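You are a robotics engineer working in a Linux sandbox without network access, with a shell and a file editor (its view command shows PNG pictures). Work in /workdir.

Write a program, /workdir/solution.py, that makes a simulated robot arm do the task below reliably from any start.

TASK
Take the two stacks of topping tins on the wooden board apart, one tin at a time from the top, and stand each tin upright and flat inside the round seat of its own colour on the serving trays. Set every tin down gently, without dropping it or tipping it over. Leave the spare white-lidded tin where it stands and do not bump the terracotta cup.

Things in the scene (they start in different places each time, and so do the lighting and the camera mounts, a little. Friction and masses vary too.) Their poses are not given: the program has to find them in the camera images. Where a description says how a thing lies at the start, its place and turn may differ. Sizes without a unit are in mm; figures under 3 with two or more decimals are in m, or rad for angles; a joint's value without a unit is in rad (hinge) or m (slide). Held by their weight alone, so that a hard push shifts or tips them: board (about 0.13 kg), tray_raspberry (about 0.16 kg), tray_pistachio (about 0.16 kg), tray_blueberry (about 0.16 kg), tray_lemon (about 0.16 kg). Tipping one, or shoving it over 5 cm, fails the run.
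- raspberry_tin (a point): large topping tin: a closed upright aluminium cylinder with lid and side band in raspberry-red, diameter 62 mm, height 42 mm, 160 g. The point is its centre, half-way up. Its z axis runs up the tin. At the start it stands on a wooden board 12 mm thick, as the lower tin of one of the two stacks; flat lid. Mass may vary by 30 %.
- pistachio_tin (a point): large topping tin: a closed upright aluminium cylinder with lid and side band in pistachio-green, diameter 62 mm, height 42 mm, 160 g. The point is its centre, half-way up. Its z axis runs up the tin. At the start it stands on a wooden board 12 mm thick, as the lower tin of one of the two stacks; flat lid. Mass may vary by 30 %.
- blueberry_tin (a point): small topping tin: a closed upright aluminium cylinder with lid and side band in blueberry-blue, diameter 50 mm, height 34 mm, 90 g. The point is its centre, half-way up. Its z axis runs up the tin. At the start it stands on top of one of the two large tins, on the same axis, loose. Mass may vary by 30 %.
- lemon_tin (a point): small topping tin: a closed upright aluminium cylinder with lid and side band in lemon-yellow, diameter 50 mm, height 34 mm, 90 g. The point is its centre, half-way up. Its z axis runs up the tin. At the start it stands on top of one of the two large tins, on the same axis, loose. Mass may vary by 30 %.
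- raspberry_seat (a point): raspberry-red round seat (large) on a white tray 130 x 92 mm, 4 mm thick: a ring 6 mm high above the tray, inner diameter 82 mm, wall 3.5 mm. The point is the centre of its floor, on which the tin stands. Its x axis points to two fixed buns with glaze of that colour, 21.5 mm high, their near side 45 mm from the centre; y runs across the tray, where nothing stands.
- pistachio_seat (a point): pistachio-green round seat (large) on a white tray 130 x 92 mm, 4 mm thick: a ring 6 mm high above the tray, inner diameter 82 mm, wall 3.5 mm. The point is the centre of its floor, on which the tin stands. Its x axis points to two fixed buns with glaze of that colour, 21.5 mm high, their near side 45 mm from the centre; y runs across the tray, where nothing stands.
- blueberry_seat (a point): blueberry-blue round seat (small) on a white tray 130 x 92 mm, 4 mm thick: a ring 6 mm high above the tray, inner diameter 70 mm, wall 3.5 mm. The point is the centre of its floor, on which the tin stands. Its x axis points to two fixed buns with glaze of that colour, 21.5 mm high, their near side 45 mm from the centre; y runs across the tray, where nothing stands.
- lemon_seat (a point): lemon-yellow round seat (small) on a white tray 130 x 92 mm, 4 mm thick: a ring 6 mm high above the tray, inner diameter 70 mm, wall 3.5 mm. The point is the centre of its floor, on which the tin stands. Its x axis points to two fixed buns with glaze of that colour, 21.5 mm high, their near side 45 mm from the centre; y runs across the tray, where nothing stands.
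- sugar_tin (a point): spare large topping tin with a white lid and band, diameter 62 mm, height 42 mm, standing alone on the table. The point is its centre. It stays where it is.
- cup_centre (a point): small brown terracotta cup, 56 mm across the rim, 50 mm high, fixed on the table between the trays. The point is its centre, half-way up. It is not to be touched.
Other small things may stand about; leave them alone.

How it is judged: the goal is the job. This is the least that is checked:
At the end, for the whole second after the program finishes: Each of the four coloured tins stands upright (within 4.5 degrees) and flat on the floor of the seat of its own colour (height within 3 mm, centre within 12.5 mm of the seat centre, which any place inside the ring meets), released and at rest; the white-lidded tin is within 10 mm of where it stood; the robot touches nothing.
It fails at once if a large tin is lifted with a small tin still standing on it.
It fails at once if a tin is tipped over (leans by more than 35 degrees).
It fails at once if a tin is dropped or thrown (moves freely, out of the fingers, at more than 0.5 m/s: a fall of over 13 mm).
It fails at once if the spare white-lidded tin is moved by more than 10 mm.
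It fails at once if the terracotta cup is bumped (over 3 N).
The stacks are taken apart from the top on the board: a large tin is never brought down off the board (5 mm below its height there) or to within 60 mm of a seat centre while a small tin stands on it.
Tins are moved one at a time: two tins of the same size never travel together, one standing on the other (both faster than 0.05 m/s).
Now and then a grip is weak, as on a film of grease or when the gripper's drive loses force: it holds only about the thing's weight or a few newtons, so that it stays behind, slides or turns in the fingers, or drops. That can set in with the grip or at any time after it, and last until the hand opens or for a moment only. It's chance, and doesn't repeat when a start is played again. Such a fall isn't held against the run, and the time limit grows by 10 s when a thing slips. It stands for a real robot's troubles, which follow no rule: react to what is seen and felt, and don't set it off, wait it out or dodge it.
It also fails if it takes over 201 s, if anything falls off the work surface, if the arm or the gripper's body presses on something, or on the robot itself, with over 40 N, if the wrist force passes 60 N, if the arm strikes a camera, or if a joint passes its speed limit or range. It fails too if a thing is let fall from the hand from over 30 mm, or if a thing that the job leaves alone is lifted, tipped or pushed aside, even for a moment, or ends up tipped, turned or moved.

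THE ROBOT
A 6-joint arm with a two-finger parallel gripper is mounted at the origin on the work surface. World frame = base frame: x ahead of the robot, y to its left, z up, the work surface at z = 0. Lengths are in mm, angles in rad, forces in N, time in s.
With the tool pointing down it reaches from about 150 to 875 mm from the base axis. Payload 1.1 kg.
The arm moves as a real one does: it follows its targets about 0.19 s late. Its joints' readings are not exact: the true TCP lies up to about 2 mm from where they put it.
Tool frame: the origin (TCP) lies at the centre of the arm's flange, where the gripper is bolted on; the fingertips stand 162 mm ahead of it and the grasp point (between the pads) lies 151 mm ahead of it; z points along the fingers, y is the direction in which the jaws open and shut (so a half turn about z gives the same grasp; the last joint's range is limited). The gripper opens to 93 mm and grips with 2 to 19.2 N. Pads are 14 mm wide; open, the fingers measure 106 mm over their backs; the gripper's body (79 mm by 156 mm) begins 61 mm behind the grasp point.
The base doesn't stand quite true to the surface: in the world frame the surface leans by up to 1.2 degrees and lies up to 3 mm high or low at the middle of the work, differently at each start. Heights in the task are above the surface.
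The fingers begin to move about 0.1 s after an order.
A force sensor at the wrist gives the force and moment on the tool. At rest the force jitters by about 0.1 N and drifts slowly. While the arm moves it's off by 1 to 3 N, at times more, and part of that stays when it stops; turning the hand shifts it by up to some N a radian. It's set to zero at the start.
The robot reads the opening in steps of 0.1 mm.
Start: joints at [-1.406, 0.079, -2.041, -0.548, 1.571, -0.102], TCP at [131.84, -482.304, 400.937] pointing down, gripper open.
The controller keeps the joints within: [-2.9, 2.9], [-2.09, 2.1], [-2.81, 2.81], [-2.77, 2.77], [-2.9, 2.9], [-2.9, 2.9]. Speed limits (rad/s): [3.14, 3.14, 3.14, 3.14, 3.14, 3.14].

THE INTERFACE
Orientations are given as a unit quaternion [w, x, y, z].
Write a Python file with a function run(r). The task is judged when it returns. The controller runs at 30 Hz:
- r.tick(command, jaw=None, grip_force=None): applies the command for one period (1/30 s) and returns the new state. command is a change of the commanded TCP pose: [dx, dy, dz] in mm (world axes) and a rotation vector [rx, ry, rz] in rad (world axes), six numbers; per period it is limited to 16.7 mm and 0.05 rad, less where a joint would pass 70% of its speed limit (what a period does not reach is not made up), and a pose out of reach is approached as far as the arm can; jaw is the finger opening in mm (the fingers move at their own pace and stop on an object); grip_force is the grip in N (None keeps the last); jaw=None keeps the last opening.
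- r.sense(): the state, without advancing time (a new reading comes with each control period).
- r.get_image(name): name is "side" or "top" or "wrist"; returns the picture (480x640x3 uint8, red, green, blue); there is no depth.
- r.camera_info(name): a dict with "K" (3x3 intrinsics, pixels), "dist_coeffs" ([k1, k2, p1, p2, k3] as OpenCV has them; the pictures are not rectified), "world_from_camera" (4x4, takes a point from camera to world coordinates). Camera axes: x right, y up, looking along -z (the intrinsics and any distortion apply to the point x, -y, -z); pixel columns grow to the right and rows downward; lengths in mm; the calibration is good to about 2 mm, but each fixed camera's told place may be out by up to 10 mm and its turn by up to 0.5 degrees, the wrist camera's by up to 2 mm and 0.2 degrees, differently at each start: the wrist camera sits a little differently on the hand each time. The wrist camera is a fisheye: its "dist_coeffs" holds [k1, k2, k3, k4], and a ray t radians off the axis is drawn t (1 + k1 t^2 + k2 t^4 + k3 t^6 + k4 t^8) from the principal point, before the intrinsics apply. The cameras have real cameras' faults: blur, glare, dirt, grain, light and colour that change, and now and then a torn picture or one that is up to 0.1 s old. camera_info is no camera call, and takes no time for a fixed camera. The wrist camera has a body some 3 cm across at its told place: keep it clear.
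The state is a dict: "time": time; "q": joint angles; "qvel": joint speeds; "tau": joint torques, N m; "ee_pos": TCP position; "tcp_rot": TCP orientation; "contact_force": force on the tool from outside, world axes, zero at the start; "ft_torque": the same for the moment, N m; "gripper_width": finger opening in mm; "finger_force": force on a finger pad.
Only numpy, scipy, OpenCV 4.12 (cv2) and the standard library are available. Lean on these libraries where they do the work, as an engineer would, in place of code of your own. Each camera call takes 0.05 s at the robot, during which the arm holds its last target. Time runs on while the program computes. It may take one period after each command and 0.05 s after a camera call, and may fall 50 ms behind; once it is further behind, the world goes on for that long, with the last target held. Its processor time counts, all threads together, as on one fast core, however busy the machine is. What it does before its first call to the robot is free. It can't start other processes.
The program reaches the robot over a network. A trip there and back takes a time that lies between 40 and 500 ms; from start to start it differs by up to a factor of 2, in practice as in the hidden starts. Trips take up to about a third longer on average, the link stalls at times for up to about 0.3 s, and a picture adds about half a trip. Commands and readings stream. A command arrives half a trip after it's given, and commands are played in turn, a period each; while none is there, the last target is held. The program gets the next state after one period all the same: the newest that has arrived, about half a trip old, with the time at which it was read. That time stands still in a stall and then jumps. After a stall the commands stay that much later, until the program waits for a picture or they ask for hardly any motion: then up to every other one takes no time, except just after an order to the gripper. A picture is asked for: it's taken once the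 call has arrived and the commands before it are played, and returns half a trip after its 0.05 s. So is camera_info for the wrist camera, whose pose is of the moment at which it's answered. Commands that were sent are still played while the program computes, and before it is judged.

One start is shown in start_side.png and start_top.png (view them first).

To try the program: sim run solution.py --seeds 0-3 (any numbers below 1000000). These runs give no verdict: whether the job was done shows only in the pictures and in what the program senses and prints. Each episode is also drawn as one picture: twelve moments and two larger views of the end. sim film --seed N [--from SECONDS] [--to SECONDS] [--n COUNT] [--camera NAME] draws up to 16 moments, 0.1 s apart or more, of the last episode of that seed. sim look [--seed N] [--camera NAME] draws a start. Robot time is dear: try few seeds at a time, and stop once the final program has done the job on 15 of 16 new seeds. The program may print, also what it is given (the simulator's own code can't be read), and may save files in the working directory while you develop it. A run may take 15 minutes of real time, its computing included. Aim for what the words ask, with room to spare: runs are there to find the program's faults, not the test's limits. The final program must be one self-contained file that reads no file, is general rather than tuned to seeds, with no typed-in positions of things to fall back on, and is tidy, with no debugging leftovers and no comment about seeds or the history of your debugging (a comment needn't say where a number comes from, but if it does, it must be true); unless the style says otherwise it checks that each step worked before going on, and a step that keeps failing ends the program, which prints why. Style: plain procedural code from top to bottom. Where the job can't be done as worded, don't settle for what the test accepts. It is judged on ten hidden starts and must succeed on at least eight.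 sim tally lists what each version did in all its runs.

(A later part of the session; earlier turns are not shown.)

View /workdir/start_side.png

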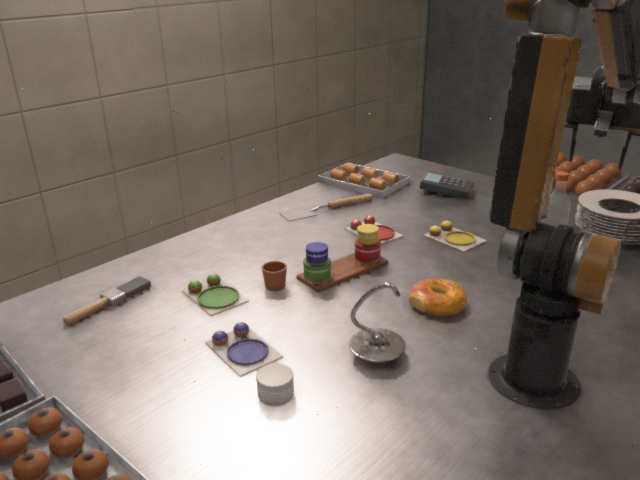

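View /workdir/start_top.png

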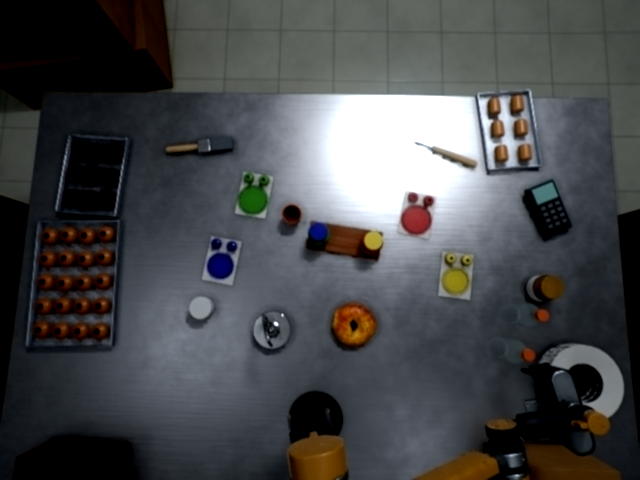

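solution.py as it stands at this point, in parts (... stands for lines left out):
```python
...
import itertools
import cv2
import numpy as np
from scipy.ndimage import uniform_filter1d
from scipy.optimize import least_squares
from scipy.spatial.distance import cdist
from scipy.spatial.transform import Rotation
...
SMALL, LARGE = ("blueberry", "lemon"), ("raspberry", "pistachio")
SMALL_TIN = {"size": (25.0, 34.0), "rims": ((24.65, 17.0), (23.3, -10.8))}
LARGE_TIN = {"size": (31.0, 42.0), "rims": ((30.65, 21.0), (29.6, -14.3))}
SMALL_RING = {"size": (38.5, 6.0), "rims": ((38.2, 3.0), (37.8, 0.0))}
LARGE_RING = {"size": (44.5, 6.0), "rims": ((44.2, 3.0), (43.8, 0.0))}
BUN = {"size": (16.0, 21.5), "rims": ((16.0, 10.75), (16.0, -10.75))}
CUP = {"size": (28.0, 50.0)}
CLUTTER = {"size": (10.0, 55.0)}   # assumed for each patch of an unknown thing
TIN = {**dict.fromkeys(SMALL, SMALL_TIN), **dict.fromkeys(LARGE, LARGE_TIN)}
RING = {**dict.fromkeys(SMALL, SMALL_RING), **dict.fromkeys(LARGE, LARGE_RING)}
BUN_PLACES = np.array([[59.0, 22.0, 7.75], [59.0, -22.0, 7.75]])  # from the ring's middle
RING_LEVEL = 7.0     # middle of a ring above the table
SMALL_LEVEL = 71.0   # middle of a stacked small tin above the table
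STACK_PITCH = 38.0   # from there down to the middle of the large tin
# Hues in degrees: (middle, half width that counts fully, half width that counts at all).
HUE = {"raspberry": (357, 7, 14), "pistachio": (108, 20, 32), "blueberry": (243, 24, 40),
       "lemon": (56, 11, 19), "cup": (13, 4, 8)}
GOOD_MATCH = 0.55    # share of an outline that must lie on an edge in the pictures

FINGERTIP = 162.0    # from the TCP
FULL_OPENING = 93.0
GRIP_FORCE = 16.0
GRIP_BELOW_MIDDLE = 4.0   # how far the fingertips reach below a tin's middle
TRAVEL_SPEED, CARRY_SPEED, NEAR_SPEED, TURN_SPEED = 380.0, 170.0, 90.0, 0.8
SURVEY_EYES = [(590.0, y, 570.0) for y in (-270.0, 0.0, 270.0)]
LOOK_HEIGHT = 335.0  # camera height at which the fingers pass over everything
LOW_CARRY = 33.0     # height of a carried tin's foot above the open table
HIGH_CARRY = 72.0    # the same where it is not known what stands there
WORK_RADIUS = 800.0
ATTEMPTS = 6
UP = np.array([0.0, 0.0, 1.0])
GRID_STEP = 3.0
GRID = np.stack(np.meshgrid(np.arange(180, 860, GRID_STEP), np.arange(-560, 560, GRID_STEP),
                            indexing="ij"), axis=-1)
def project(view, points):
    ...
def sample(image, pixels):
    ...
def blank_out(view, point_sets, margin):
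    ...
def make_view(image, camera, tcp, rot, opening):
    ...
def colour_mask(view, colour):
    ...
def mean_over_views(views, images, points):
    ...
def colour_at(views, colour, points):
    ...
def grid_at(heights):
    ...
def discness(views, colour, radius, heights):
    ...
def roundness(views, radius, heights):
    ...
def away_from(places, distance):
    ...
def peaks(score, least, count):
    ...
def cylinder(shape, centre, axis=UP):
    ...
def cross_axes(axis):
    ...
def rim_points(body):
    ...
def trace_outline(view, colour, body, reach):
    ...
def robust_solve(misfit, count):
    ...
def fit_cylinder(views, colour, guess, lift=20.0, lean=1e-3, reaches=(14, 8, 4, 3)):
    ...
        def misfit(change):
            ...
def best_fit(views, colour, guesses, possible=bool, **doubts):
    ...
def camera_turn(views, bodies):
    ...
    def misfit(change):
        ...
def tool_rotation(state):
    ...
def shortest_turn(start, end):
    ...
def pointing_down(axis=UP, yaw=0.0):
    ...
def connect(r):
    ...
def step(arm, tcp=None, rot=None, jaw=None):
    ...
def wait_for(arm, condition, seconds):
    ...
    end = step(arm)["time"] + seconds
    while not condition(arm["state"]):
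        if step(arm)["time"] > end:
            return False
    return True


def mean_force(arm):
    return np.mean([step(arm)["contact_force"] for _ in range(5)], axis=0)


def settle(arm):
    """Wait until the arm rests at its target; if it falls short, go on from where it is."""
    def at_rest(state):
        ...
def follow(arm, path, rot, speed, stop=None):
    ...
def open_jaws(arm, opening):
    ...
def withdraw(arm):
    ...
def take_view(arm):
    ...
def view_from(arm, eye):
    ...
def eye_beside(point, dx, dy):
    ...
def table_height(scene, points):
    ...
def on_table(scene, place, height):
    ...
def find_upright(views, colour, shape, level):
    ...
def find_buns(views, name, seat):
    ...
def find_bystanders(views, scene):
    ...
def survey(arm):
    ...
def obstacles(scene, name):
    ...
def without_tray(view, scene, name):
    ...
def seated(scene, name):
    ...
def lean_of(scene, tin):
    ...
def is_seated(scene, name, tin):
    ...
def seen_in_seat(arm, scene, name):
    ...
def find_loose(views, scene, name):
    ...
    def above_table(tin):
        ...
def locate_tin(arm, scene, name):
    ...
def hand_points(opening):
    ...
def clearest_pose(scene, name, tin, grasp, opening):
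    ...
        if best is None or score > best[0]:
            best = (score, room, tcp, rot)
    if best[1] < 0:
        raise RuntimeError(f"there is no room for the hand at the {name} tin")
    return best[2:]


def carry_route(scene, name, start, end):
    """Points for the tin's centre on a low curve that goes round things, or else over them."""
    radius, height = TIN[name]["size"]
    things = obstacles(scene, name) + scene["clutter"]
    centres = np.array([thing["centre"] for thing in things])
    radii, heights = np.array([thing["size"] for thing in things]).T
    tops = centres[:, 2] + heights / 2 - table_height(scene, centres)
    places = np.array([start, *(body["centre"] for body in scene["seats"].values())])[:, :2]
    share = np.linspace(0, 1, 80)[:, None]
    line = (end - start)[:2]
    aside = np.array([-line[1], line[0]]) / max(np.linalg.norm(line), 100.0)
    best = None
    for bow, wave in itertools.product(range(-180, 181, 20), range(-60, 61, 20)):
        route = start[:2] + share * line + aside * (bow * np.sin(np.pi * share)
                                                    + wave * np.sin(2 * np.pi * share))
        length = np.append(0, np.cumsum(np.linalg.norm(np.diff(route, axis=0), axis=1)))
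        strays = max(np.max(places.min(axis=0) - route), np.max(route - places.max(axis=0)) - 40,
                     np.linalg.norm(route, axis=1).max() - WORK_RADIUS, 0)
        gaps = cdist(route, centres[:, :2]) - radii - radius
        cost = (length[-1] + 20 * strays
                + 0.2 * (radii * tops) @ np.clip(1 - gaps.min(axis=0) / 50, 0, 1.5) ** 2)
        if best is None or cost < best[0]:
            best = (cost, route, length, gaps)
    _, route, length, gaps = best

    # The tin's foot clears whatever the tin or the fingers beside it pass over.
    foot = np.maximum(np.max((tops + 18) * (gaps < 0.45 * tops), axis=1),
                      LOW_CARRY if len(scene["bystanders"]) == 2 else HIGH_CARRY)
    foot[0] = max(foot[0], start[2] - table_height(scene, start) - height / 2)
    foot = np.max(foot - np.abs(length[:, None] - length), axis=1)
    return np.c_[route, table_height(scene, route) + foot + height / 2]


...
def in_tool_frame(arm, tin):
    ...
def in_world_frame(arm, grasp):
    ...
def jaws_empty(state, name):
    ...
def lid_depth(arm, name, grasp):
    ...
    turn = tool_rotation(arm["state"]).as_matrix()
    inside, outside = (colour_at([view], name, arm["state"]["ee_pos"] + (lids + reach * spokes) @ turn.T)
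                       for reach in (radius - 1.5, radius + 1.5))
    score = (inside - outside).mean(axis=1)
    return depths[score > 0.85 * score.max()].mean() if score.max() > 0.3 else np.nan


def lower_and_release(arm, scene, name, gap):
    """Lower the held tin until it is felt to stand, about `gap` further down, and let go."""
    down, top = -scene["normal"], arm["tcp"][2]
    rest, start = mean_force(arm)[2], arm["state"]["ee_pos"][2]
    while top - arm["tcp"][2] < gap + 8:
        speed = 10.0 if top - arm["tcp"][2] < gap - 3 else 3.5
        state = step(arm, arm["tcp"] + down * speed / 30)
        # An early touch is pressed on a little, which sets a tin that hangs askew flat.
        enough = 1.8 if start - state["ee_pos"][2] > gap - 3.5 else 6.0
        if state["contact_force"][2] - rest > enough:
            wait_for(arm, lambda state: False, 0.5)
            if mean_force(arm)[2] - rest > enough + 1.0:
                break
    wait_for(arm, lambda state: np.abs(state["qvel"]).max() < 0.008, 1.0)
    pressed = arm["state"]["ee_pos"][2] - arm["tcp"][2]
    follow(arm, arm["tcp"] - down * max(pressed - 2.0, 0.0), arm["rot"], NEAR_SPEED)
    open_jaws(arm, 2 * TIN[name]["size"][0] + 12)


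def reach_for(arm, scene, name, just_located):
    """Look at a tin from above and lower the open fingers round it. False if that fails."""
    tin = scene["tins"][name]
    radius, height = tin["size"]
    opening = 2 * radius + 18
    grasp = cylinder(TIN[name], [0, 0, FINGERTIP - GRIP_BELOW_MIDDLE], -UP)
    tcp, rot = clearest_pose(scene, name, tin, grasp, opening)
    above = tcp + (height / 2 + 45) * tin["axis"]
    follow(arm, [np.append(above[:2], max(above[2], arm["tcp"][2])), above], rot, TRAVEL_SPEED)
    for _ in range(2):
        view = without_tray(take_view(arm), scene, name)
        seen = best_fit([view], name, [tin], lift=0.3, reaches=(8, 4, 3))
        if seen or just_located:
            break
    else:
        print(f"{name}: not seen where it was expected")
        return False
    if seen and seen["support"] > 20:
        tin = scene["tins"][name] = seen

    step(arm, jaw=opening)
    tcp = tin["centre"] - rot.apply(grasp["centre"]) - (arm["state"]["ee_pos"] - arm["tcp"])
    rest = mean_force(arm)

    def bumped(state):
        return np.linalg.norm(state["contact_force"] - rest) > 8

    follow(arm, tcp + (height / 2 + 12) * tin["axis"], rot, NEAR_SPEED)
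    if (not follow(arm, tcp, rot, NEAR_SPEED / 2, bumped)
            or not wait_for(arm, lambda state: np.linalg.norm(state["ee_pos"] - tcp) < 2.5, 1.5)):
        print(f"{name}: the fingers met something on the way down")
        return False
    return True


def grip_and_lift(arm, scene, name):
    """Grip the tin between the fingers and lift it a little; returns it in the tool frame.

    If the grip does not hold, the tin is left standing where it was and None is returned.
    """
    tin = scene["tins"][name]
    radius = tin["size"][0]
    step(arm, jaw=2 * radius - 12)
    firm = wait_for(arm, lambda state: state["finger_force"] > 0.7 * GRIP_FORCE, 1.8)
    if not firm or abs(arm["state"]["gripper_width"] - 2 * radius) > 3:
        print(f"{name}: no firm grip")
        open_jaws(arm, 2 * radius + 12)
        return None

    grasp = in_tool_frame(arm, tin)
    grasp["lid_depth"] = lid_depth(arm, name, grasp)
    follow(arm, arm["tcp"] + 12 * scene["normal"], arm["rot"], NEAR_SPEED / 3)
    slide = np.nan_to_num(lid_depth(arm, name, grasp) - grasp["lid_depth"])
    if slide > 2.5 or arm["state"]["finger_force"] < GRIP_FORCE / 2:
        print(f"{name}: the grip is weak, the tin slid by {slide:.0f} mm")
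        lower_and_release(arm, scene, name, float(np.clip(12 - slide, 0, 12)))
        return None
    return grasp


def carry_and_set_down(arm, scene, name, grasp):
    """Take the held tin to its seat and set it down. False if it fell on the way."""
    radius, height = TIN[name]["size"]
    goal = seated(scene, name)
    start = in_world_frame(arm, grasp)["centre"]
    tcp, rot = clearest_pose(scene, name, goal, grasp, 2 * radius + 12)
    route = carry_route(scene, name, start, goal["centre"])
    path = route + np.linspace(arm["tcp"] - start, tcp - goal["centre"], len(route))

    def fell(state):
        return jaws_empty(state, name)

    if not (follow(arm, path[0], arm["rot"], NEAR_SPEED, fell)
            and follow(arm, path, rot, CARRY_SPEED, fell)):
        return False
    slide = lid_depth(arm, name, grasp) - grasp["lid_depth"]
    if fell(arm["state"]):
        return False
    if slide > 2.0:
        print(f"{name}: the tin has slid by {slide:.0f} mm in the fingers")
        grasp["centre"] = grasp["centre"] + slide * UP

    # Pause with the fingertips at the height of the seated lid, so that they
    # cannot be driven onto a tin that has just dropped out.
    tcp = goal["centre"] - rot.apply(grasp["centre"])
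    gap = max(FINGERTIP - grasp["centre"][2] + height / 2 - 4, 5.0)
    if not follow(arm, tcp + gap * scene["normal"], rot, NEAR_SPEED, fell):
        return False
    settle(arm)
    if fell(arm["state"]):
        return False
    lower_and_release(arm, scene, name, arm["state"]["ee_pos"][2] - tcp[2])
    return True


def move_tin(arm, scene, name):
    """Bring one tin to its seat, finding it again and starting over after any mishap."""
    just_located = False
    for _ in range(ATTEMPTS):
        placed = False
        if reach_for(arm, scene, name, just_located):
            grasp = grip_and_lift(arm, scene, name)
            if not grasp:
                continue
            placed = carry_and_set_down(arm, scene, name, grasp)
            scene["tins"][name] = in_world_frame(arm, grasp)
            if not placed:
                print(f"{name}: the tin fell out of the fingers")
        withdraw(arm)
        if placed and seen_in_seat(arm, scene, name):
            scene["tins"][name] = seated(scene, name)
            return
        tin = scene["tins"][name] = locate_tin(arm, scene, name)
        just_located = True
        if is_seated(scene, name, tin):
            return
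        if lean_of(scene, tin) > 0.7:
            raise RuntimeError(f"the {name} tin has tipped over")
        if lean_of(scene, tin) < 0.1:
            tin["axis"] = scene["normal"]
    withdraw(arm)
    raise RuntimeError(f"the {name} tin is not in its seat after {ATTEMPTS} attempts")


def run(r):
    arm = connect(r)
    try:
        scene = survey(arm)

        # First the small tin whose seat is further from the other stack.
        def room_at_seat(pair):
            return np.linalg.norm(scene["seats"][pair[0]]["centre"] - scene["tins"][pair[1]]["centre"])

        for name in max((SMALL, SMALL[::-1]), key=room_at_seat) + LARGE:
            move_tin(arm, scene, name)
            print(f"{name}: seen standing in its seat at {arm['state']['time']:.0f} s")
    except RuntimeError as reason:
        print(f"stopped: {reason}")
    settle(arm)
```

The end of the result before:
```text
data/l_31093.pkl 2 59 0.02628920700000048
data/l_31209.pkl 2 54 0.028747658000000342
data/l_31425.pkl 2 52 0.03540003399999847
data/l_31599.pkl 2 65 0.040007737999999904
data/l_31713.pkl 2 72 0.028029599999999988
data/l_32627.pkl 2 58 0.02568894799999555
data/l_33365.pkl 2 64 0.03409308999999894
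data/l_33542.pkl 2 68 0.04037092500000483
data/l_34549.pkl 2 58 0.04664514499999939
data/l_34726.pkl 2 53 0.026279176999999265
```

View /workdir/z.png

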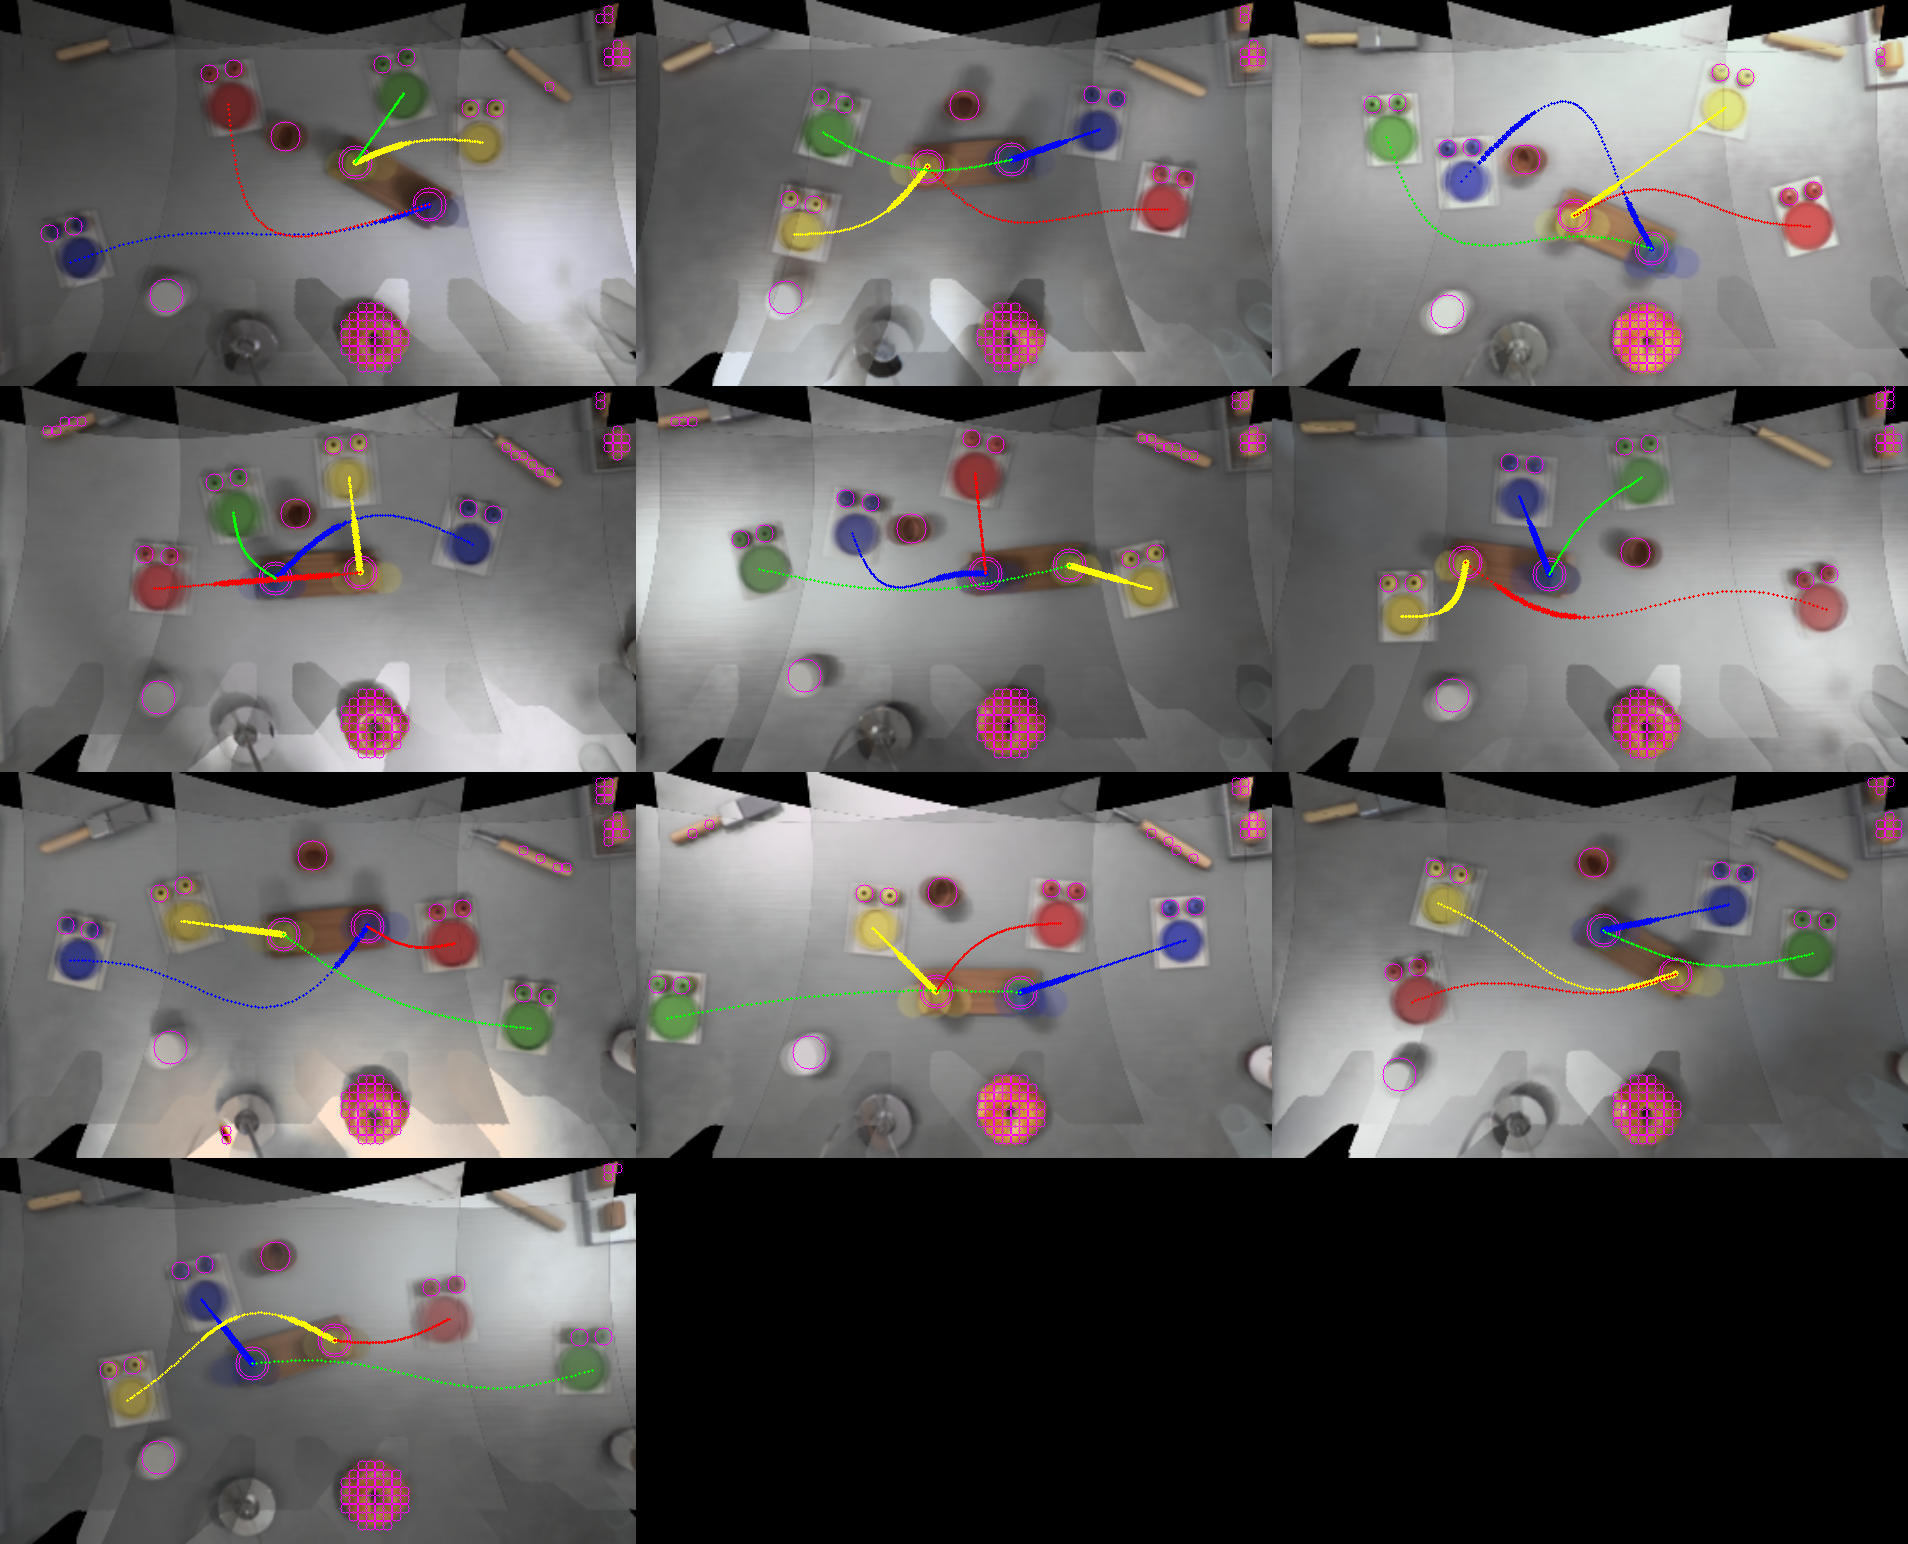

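```bash
cd /workdir; python3 - <<'E'
s=open('solution.py').read()
def rep(a,b):
    global s
    assert s.count(a)==1,a
    s=s.replace(a,b)
rep('''        strays = max(np.max(places.min(axis=0) - route), np.max(route - places.max(axis=0)) - 40,
''','''        strays = max(np.max(places.min(axis=0) - route) - 35, np.max(route - places.max(axis=0)) - 35,
''')
a=s.index("def run(r)")
s=s[:a]+'''def run(r):
    arm = connect(r)
    try:
        scene = survey(arm)
        for name in easier_first(scene, SMALL) + easier_first(scene, LARGE):
            move_tin(arm, scene, name)
            print(f"{name}: seen standing in its seat at {arm['state']['time']:.0f} s")
    except RuntimeError as reason:
        print(f"stopped: {reason}")
    settle(arm)
'''
rep('''def carry_route(''','''def easier_first(scene, names):
    """Two tins, first the one whose straight way to its seat stays further from the other."""
    def room(order):
        way = np.linspace(scene["tins"][order[0]]["centre"], scene["seats"][order[0]]["centre"], 20)
        return np.linalg.norm((way - scene["tins"][order[1]]["centre"])[:, :2], axis=1).min()

    return max((names, names[::-1]), key=room)


def carry_route(''')
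open('solution.py','w').write(s)
E
cat solution.py dev/log.py dev/inj.py > dev/xi.py; time sim run dev/xi.py --seeds 104,105,107,108
```

```text
seed 104: ran (122.3 s, 6.77 s of it while the program computed)
  peaks (forces smoothed over 0.04 s; joint_speed as a share of its limit): {'wrist_N': 10.82, 'joint_speed': 0.27}
  printed:
    tag 32627
    survey 20.3 [-4.66  4.49  2.35] [1.0, 0.97, 0.9, 0.88, 1.0, 0.97, 0.0, 0.0] [array([567., -86.]), array([309., 241.])]
       lid -0.5   lid -0.5
       INJECT lemon at 95 of 149 from the seat
       route [546.05 216.76] [467.14 248.7 ] [450.77 330.54] foot [72 72 72 72 66 47 33 33]lemon: the tin fell out of the fingers
       seated? [ 14.23 -86.32  -4.63] [0.01 0.01 1.  ] 0.94 170
       lid -0.5   lid -0.5   route [464.4  244.59] [440.22 285.45] [450.65 330.71] foot [33 33 33 33 33 33 33 33]   lid 0.0   lower gap 18.3 touch-err 0.3 peak 10.7 dur 4.5
       seated? [1.97 1.02 0.  ] [ 0.01 -0.01  1.  ] 1.0 21
    lemon: seen standing in its seat at 62 s
       lid -0.25   lid -0.25
       INJECT blueberry at 114 of 147 from the seat
       route [525.87  68.94] [595.21  95.68] [662.81 121.74] foot [71 71 71 71 71 58 40 33]blueberry: the tin fell out of the fingers
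    stopped: the blueberry tin cannot be found: it is upside down or out of sight
seed 105: ran (86.39 s, 3.19 s of it while the program computed)
  peaks (forces smoothed over 0.04 s; joint_speed as a share of its limit): {'wrist_N': 7.74, 'joint_speed': 0.29}
  printed:
    tag 33542
    survey 22.0 [ 0.37 -1.07  1.14] [1.0, 1.0, 0.97, 0.95, 0.97, 0.96, 0.0, 0.0] [array([645.,  19.]), array([363., 253.])]
       lid -0.25   lid -0.25
       INJECT blueberry at 153 of 304 from the seat
       route [ 468.77 -120.78] [ 515.07 -267.43] [ 560.21 -410.4 ] foot [72 72 72 33 33 33 33 33]blueberry: the tin fell out of the fingers
       seated? [-38.51 127.08  -4.75] [-0.02 -0.03  1.  ] 1.0 192
       lid -0.25   lid -0.25   route [ 521.83 -283.83] [ 541.42 -347.93] [ 560.52 -410.44] foot [33 33 33 33 33 33 33 33]   lid -0.25   lower gap 17.9 touch-err -0.9 peak 8.7 dur 5.0
       seated? [ 0.94 -1.08 -0.  ] [-0.  0.  1.] 1.0 20
    blueberry: seen standing in its seat at 65 s
       lid -0.75   lid -0.75
       INJECT lemon at 138 of 157 from the seat
       route [469.16  28.78] [526.    84.73] [581.41 139.28] foot [72 72 72 72 72 52 33 33]lemon: the tin fell out of the fingers
       seated? [-97.07 -12.     6.86] [-0.56  0.83 -0.06] 0.84 118
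    stopped: the lemon tin has tipped over
seed 107: ran (82.94 s, 6.99 s of it while the program computed)
  peaks (forces smoothed over 0.04 s; joint_speed as a share of its limit): {'wrist_N': 1.37, 'joint_speed': 0.27}
  printed:
    tag 33365
    survey 21.5 [-0.82 -4.56 -1.91] [1.0, 1.0, 0.98, 0.94, 0.94, 0.96, 0.0, 0.0] [array([711.,   7.]), array([372., 259.])]
       lid 1.5   lid 1.75
       INJECT lemon at 140 of 180 from the seat
       route [572.76  59.08] [583.8  149.54] [594.57 237.74] foot [72 72 72 72 60 37 33 33]lemon: the tin fell out of the fingers
    stopped: the lemon tin cannot be found: it is upside down or out of sight
seed 108: ran (39.43 s, 2.01 s of it while the program computed)
  peaks (forces smoothed over 0.04 s; joint_speed as a share of its limit): {'wrist_N': 1.89, 'joint_speed': 0.25}
  printed:
    tag 31555
    survey 19.3 [10.64  4.99 -9.59] [1.0, 0.95, 0.93, 1.0, 0.98, 0.92, 0.0, 0.0] [array([687., 103.]), array([342., 256.])]
       lid -0.25   lid -0.25
       INJECT lemon at 443 of 470 from the seat
       route [535.61 -25.08] [ 482.19 -257.78] [ 470.77 -490.33] foot [72 72 33 33 33 33 33 33]lemon: the tin fell out of the fingers
       seated? [ 66.57 413.88  10.69] [ 0.06 -1.    0.07] 0.85 136
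    stopped: the lemon tin has tipped over
seed 104 drawn, picture: /workdir/pics/film_18_104.png
seed 105 drawn, picture: /workdir/pics/film_18_105.png
seed 107 drawn, picture: /workdir/pics/film_18_107.png
seed 108 drawn, picture: /workdir/pics/film_18_108.png
4 run

real	5m40.332s
user	0m0.052s
sys	0m0.017s
```

```bash
cd /workdir; python3 - <<'E'
s=open('solution.py').read()
def rep(a,b):
    global s
    assert s.count(a)==1,a
    s=s.replace(a,b)
def between(a,b,new):
    global s
    i=s.index(a); j=s.index(b); s=s[:i]+new+s[j:]
between("def lower_and_release","def reach_for",'''def lower_and_release(arm, scene, name, gap, slide):
    """Lower the held tin until it is felt to stand, and let go.

    It is due to touch `gap` further down, or sooner by as much as it slid in the fingers.
    A weak grip may pass on too little force to feel, so the way ends a little beyond `gap`.
    """
    down, top = -scene["normal"], arm["tcp"][2]
    rest, start = mean_force(arm)[2], arm["state"]["ee_pos"][2]
    while top - arm["tcp"][2] < gap + 6:
        speed = 10.0 if top - arm["tcp"][2] < gap - slide - 3 else 3.5
        state = step(arm, arm["tcp"] + down * speed / 30)
        # An early touch is pressed on a little, which sets a tin that hangs askew flat.
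        enough = 1.8 if start - state["ee_pos"][2] > gap - slide - 3.5 else 6.0
        if state["contact_force"][2] - rest > enough:
            pause(arm, 0.5)
            if mean_force(arm)[2] - rest > enough + 1.0:
                break
    wait_for(arm, lambda state: np.abs(state["qvel"]).max() < 0.008, 1.0)
    pressed = arm["state"]["ee_pos"][2] - arm["tcp"][2]
    follow(arm, arm["tcp"] - down * max(pressed - 2.0, 0.0), arm["rot"], NEAR_SPEED)
    open_jaws(arm, 2 * TIN[name]["size"][0] + RELEASE_PLAY)


''')
rep('''def mean_force(''','''def pause(arm, seconds):
    wait_for(arm, lambda state: False, seconds)


def mean_force(''')
rep('''GRIP_FORCE = 16.0
''','''RELEASE_PLAY = 10.0  # opening beyond a tin's diameter when it is let go
GRIP_FORCE = 16.0
TRIAL_LIFT = 12.0    # a new grip is checked this far up
''')
rep("open_jaws(arm, 2 * radius + 12)","open_jaws(arm, 2 * radius + RELEASE_PLAY)")
rep("goal, grasp, 2 * radius + 12)","goal, grasp, 2 * radius + RELEASE_PLAY)")
rep('''arm["tcp"] + 12 * scene''','''arm["tcp"] + TRIAL_LIFT * scene''')
rep('''    slide = np.nan_to_num(lid_depth(arm, name, grasp) - grasp["lid_depth"])
''','''    slide = slide_seen(arm, name, grasp)
''')
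rep("float(np.clip(12 - slide, 0, 12)))","TRIAL_LIFT, slide)")
rep('''def lower_and_release(''','''def slide_seen(arm, name, grasp):
    """How far the held tin is seen to have slid down since it was gripped."""
    return max(np.nan_to_num(lid_depth(arm, name, grasp) - grasp["lid_depth"]), 0.0)


def lower_and_release(''')
between('''    slide = lid_depth(arm, name, grasp) - grasp''','''def move_tin''','''    slide = slide_seen(arm, name, grasp)
    if fell(arm["state"]):
        return False
    if slide > 2.5:
        print(f"{name}: the tin has slid by {slide:.0f} mm in the fingers")

    # Stop with the fingertips at the height of the seated lid, so that they
    # cannot be driven onto a tin that has just dropped out.
    gap = max(GRIP_BELOW_MIDDLE + height / 2 - 4, slide + 5)
    if not follow(arm, tcp + gap * scene["normal"], rot, NEAR_SPEED, fell):
        return False
    settle(arm)
    if fell(arm["state"]):
        return False
    lower_and_release(arm, scene, name, arm["state"]["ee_pos"][2] - tcp[2], slide)
    return True


''')
rep('''        if placed and seen_in_seat(arm, scene, name):
            scene["tins"][name] = seated(scene, name)
            return
''','''        if placed and seen_in_seat(arm, scene, name):
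            scene["tins"][name] = seated(scene, name)
            return
        print(f"{name}: looking for the tin again")
''')
open('solution.py','w').write(s)
E
sed -n '/^# -* handling/,$p' solution.py; awk 'length>105' solution.py; python3 -m pyflakes solution.py; time sim run solution.py --seeds 200-207
```

```text
# ---------------------------------------------------------------- handling

def in_tool_frame(arm, tin):
    back = tool_rotation(arm["state"]).inv()
    return {**tin, "centre": back.apply(tin["centre"] - arm["state"]["ee_pos"]),
            "axis": back.apply(tin["axis"])}


def in_world_frame(arm, grasp):
    rot = tool_rotation(arm["state"])
    return {**grasp, "centre": arm["state"]["ee_pos"] + rot.apply(grasp["centre"]),
            "axis": rot.apply(grasp["axis"])}


def jaws_empty(state, name):
    return state["gripper_width"] < 2 * TIN[name]["size"][0] - 6


def lid_depth(arm, name, grasp):
    """How much further out along the fingers the held tin's lid shows than `grasp` has it.

    Goes by the lid's edge furthest from the camera; NaN if that edge is not seen.
    """
    view = take_view(arm)
    radius, height = grasp["rims"][0]
    angles = np.linspace(-1.0, 1.0, 25)
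    spokes = np.c_[-np.cos(angles), np.sin(angles), np.zeros(len(angles))]
    depths = np.arange(-8, 28, 0.5)
    lids = grasp["centre"] + (depths[:, None, None] - height) * UP
    turn = tool_rotation(arm["state"]).as_matrix()
    inside, outside = (colour_at([view], name, arm["state"]["ee_pos"] + (lids + reach * spokes) @ turn.T)
                       for reach in (radius - 1.5, radius + 1.5))
    score = (inside - outside).mean(axis=1)
    return depths[score > 0.85 * score.max()].mean() if score.max() > 0.3 else np.nan


def slide_seen(arm, name, grasp):
    """How far the held tin is seen to have slid down since it was gripped."""
    return max(np.nan_to_num(lid_depth(arm, name, grasp) - grasp["lid_depth"]), 0.0)


def lower_and_release(arm, scene, name, gap, slide):
    """Lower the held tin until it is felt to stand, and let go.

    It is due to touch `gap` further down, or sooner by as much as it slid in the fingers.
    A weak grip may pass on too little force to feel, so the way ends a little beyond `gap`.
    """
    down, top = -scene["normal"], arm["tcp"][2]
    rest, start = mean_force(arm)[2], arm["state"]["ee_pos"][2]
    while top - arm["tcp"][2] < gap + 6:
        speed = 10.0 if top - arm["tcp"][2] < gap - slide - 3 else 3.5
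        state = step(arm, arm["tcp"] + down * speed / 30)
        # An early touch is pressed on a little, which sets a tin that hangs askew flat.
        enough = 1.8 if start - state["ee_pos"][2] > gap - slide - 3.5 else 6.0
        if state["contact_force"][2] - rest > enough:
            pause(arm, 0.5)
            if mean_force(arm)[2] - rest > enough + 1.0:
                break
    wait_for(arm, lambda state: np.abs(state["qvel"]).max() < 0.008, 1.0)
    pressed = arm["state"]["ee_pos"][2] - arm["tcp"][2]
    follow(arm, arm["tcp"] - down * max(pressed - 2.0, 0.0), arm["rot"], NEAR_SPEED)
    open_jaws(arm, 2 * TIN[name]["size"][0] + RELEASE_PLAY)


def reach_for(arm, scene, name, just_located):
    """Look at a tin from above and lower the open fingers round it. False if that fails."""
    tin = scene["tins"][name]
    radius, height = tin["size"]
    opening = 2 * radius + 18
    grasp = cylinder(TIN[name], [0, 0, FINGERTIP - GRIP_BELOW_MIDDLE], -UP)
    tcp, rot = clearest_pose(scene, name, tin, grasp, opening)
    above = tcp + (height / 2 + 45) * tin["axis"]
    follow(arm, [np.append(above[:2], max(above[2], arm["tcp"][2])), above], rot, TRAVEL_SPEED)
    for _ in range(2):
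        view = without_tray(take_view(arm), scene, name)
        seen = best_fit([view], name, [tin], lift=0.3, reaches=(8, 4, 3))
        if seen or just_located:
            break
    else:
        print(f"{name}: not seen where it was expected")
        return False
    if seen and seen["support"] > 20:
        tin = scene["tins"][name] = seen

    step(arm, jaw=opening)
    tcp = tin["centre"] - rot.apply(grasp["centre"]) - (arm["state"]["ee_pos"] - arm["tcp"])
    rest = mean_force(arm)

    def bumped(state):
        return np.linalg.norm(state["contact_force"] - rest) > 8

    follow(arm, tcp + (height / 2 + 12) * tin["axis"], rot, NEAR_SPEED)
    if (not follow(arm, tcp, rot, NEAR_SPEED / 2, bumped)
            or not wait_for(arm, lambda state: np.linalg.norm(state["ee_pos"] - tcp) < 2.5, 1.5)):
        print(f"{name}: the fingers met something on the way down")
        return False
    return True


def grip_and_lift(arm, scene, name):
    """Grip the tin between the fingers and lift it a little; returns it in the tool frame.

    If the grip does not hold, the tin is left standing where it was and None is returned.
    """
    tin = scene["tins"][name]
    radius = tin["size"][0]
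    step(arm, jaw=2 * radius - 12)
    firm = wait_for(arm, lambda state: state["finger_force"] > 0.7 * GRIP_FORCE, 1.8)
    if not firm or abs(arm["state"]["gripper_width"] - 2 * radius) > 3:
        print(f"{name}: no firm grip")
        open_jaws(arm, 2 * radius + RELEASE_PLAY)
        return None

    grasp = in_tool_frame(arm, tin)
    grasp["lid_depth"] = lid_depth(arm, name, grasp)
    follow(arm, arm["tcp"] + TRIAL_LIFT * scene["normal"], arm["rot"], NEAR_SPEED / 3)
    slide = slide_seen(arm, name, grasp)
    if slide > 2.5 or arm["state"]["finger_force"] < GRIP_FORCE / 2:
        print(f"{name}: the grip is weak, the tin slid by {slide:.0f} mm")
        lower_and_release(arm, scene, name, TRIAL_LIFT, slide)
        return None
    return grasp


def carry_and_set_down(arm, scene, name, grasp):
    """Take the held tin to its seat and set it down. False if it fell on the way."""
    radius, height = TIN[name]["size"]
    goal = seated(scene, name)
    start = in_world_frame(arm, grasp)["centre"]
    tcp, rot = clearest_pose(scene, name, goal, grasp, 2 * radius + RELEASE_PLAY)
    route = carry_route(scene, name, start, goal["centre"])
    path = route + np.linspace(arm["tcp"] - start, tcp - goal["centre"], len(route))

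    def fell(state):
        return jaws_empty(state, name)

    if not (follow(arm, path[0], arm["rot"], NEAR_SPEED, fell)
            and follow(arm, path, rot, CARRY_SPEED, fell)):
        return False
    slide = slide_seen(arm, name, grasp)
    if fell(arm["state"]):
        return False
    if slide > 2.5:
        print(f"{name}: the tin has slid by {slide:.0f} mm in the fingers")

    # Stop with the fingertips at the height of the seated lid, so that they
    # cannot be driven onto a tin that has just dropped out.
    gap = max(GRIP_BELOW_MIDDLE + height / 2 - 4, slide + 5)
    if not follow(arm, tcp + gap * scene["normal"], rot, NEAR_SPEED, fell):
        return False
    settle(arm)
    if fell(arm["state"]):
        return False
    lower_and_release(arm, scene, name, arm["state"]["ee_pos"][2] - tcp[2], slide)
    return True


def move_tin(arm, scene, name):
    """Bring one tin to its seat, finding it again and starting over after any mishap."""
    just_located = False
    for _ in range(ATTEMPTS):
        placed = False
        if reach_for(arm, scene, name, just_located):
            grasp = grip_and_lift(arm, scene, name)
            if not grasp:
                continue
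            placed = carry_and_set_down(arm, scene, name, grasp)
            scene["tins"][name] = in_world_frame(arm, grasp)
            if not placed:
                print(f"{name}: the tin fell out of the fingers")
        withdraw(arm)
        if placed and seen_in_seat(arm, scene, name):
            scene["tins"][name] = seated(scene, name)
            return
        print(f"{name}: looking for the tin again")
        tin = scene["tins"][name] = locate_tin(arm, scene, name)
        just_located = True
        if is_seated(scene, name, tin):
            return
        if lean_of(scene, tin) > 0.7:
            raise RuntimeError(f"the {name} tin has tipped over")
        if lean_of(scene, tin) < 0.1:
            tin["axis"] = scene["normal"]
    withdraw(arm)
    raise RuntimeError(f"the {name} tin is not in its seat after {ATTEMPTS} attempts")


def run(r):
    arm = connect(r)
    try:
        scene = survey(arm)
        for name in easier_first(scene, SMALL) + easier_first(scene, LARGE):
            move_tin(arm, scene, name)
            print(f"{name}: seen standing in its seat at {arm['state']['time']:.0f} s")
    except RuntimeError as reason:
        print(f"stopped: {reason}")
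    settle(arm)
    follow(arm, [back, np.append(back[:2], max(back[2], LOOK_HEIGHT - 15))], arm["rot"], 0.6 * TRAVEL_SPEED)
    known = [body["centre"] for body in [*scene["seats"].values(), *itertools.chain(*scene["buns"].values())]]
    score = discness(views, "cup", radius, table + height - 10) + roundness(views, radius - 1, table + height)
    vivid = [((view["hsv"][..., 1] > 0.35) & (view["hsv"][..., 2] > 25)).astype(np.float32) for view in views]
    fingers = itertools.product((-7, 7), (-half - 7, -half, half, half + 7), np.linspace(100, FINGERTIP, 6))
seed 200: ran (127.38 s, 3.33 s of it while the program computed)
  peaks (forces smoothed over 0.04 s; joint_speed as a share of its limit): {'wrist_N': 8.76, 'joint_speed': 0.29}
  printed:
    lemon: not seen where it was expected
    lemon: looking for the tin again
    lemon: seen standing in its seat at 53 s
    blueberry: seen standing in its seat at 75 s
    raspberry: seen standing in its seat at 95 s
    pistachio: not seen where it was expected
    pistachio: looking for the tin again
    pistachio: seen standing in its seat at 126 s
seed 201: ran (103.91 s, 1.72 s of it while the program computed)
  peaks (forces smoothed over 0.04 s; joint_speed as a share of its limit): {'wrist_N': 9.69, 'joint_speed': 0.28}
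  printed:
    blueberry: seen standing in its seat at 41 s
    lemon: seen standing in its seat at 61 s
    raspberry: seen standing in its seat at 81 s
    pistachio: seen standing in its seat at 102 s
seed 202: ran (114.13 s, 1.31 s of it while the program computed)
  peaks (forces smoothed over 0.04 s; joint_speed as a share of its limit): {'wrist_N': 6.4, 'joint_speed': 0.27}
  printed:
    lemon: seen standing in its seat at 39 s
    blueberry: the grip is weak, the tin slid by 12 mm
    blueberry: seen standing in its seat at 73 s
    pistachio: seen standing in its seat at 92 s
    raspberry: seen standing in its seat at 113 s
seed 203: ran (110.38 s, 1.62 s of it while the program computed)
  peaks (forces smoothed over 0.04 s; joint_speed as a share of its limit): {'wrist_N': 11.09, 'joint_speed': 0.27}
  printed:
    lemon: seen standing in its seat at 45 s
    blueberry: seen standing in its seat at 65 s
    raspberry: seen standing in its seat at 87 s
    pistachio: seen standing in its seat at 109 s
seed 204: ran (104.88 s, 1.48 s of it while the program computed)
  peaks (forces smoothed over 0.04 s; joint_speed as a share of its limit): {'wrist_N': 9.99, 'joint_speed': 0.29}
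  printed:
    lemon: seen standing in its seat at 40 s
    blueberry: seen standing in its seat at 61 s
    raspberry: seen standing in its seat at 82 s
    pistachio: seen standing in its seat at 103 s
seed 205: ran (112.17 s, 1.88 s of it while the program computed)
  peaks (forces smoothed over 0.04 s; joint_speed as a share of its limit): {'wrist_N': 7.22, 'joint_speed': 0.3}
  printed:
    blueberry: seen standing in its seat at 44 s
    lemon: seen standing in its seat at 64 s
    raspberry: seen standing in its seat at 86 s
    pistachio: seen standing in its seat at 111 s
seed 206: ran (102.67 s, 1.14 s of it while the program computed)
  peaks (forces smoothed over 0.04 s; joint_speed as a share of its limit): {'wrist_N': 9.61, 'joint_speed': 0.34}
  printed:
    blueberry: seen standing in its seat at 41 s
    lemon: seen standing in its seat at 60 s
    pistachio: seen standing in its seat at 80 s
    raspberry: seen standing in its seat at 101 s
seed 207: ran (116.24 s, 1.48 s of it while the program computed)
  peaks (forces smoothed over 0.04 s; joint_speed as a share of its limit): {'wrist_N': 9.82, 'joint_speed': 0.27}
  printed:
    blueberry: seen standing in its seat at 45 s
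    lemon: seen standing in its seat at 69 s
    raspberry: seen standing in its seat at 92 s
    pistachio: seen standing in its seat at 115 s
seed 200 drawn, picture: /workdir/pics/film_26_200.png
seed 201 drawn, picture: /workdir/pics/film_26_201.png
seed 202 drawn, picture: /workdir/pics/film_26_202.png
seed 203 drawn, picture: /workdir/pics/film_26_203.png
seed 204 drawn, picture: /workdir/pics/film_26_204.png
seed 205 drawn, picture: /workdir/pics/film_26_205.png
seed 206 drawn, picture: /workdir/pics/film_26_206.png
seed 207 drawn, picture: /workdir/pics/film_26_207.png
8 run

real	10m2.902s
user	0m0.071s
sys	0m0.009s
```

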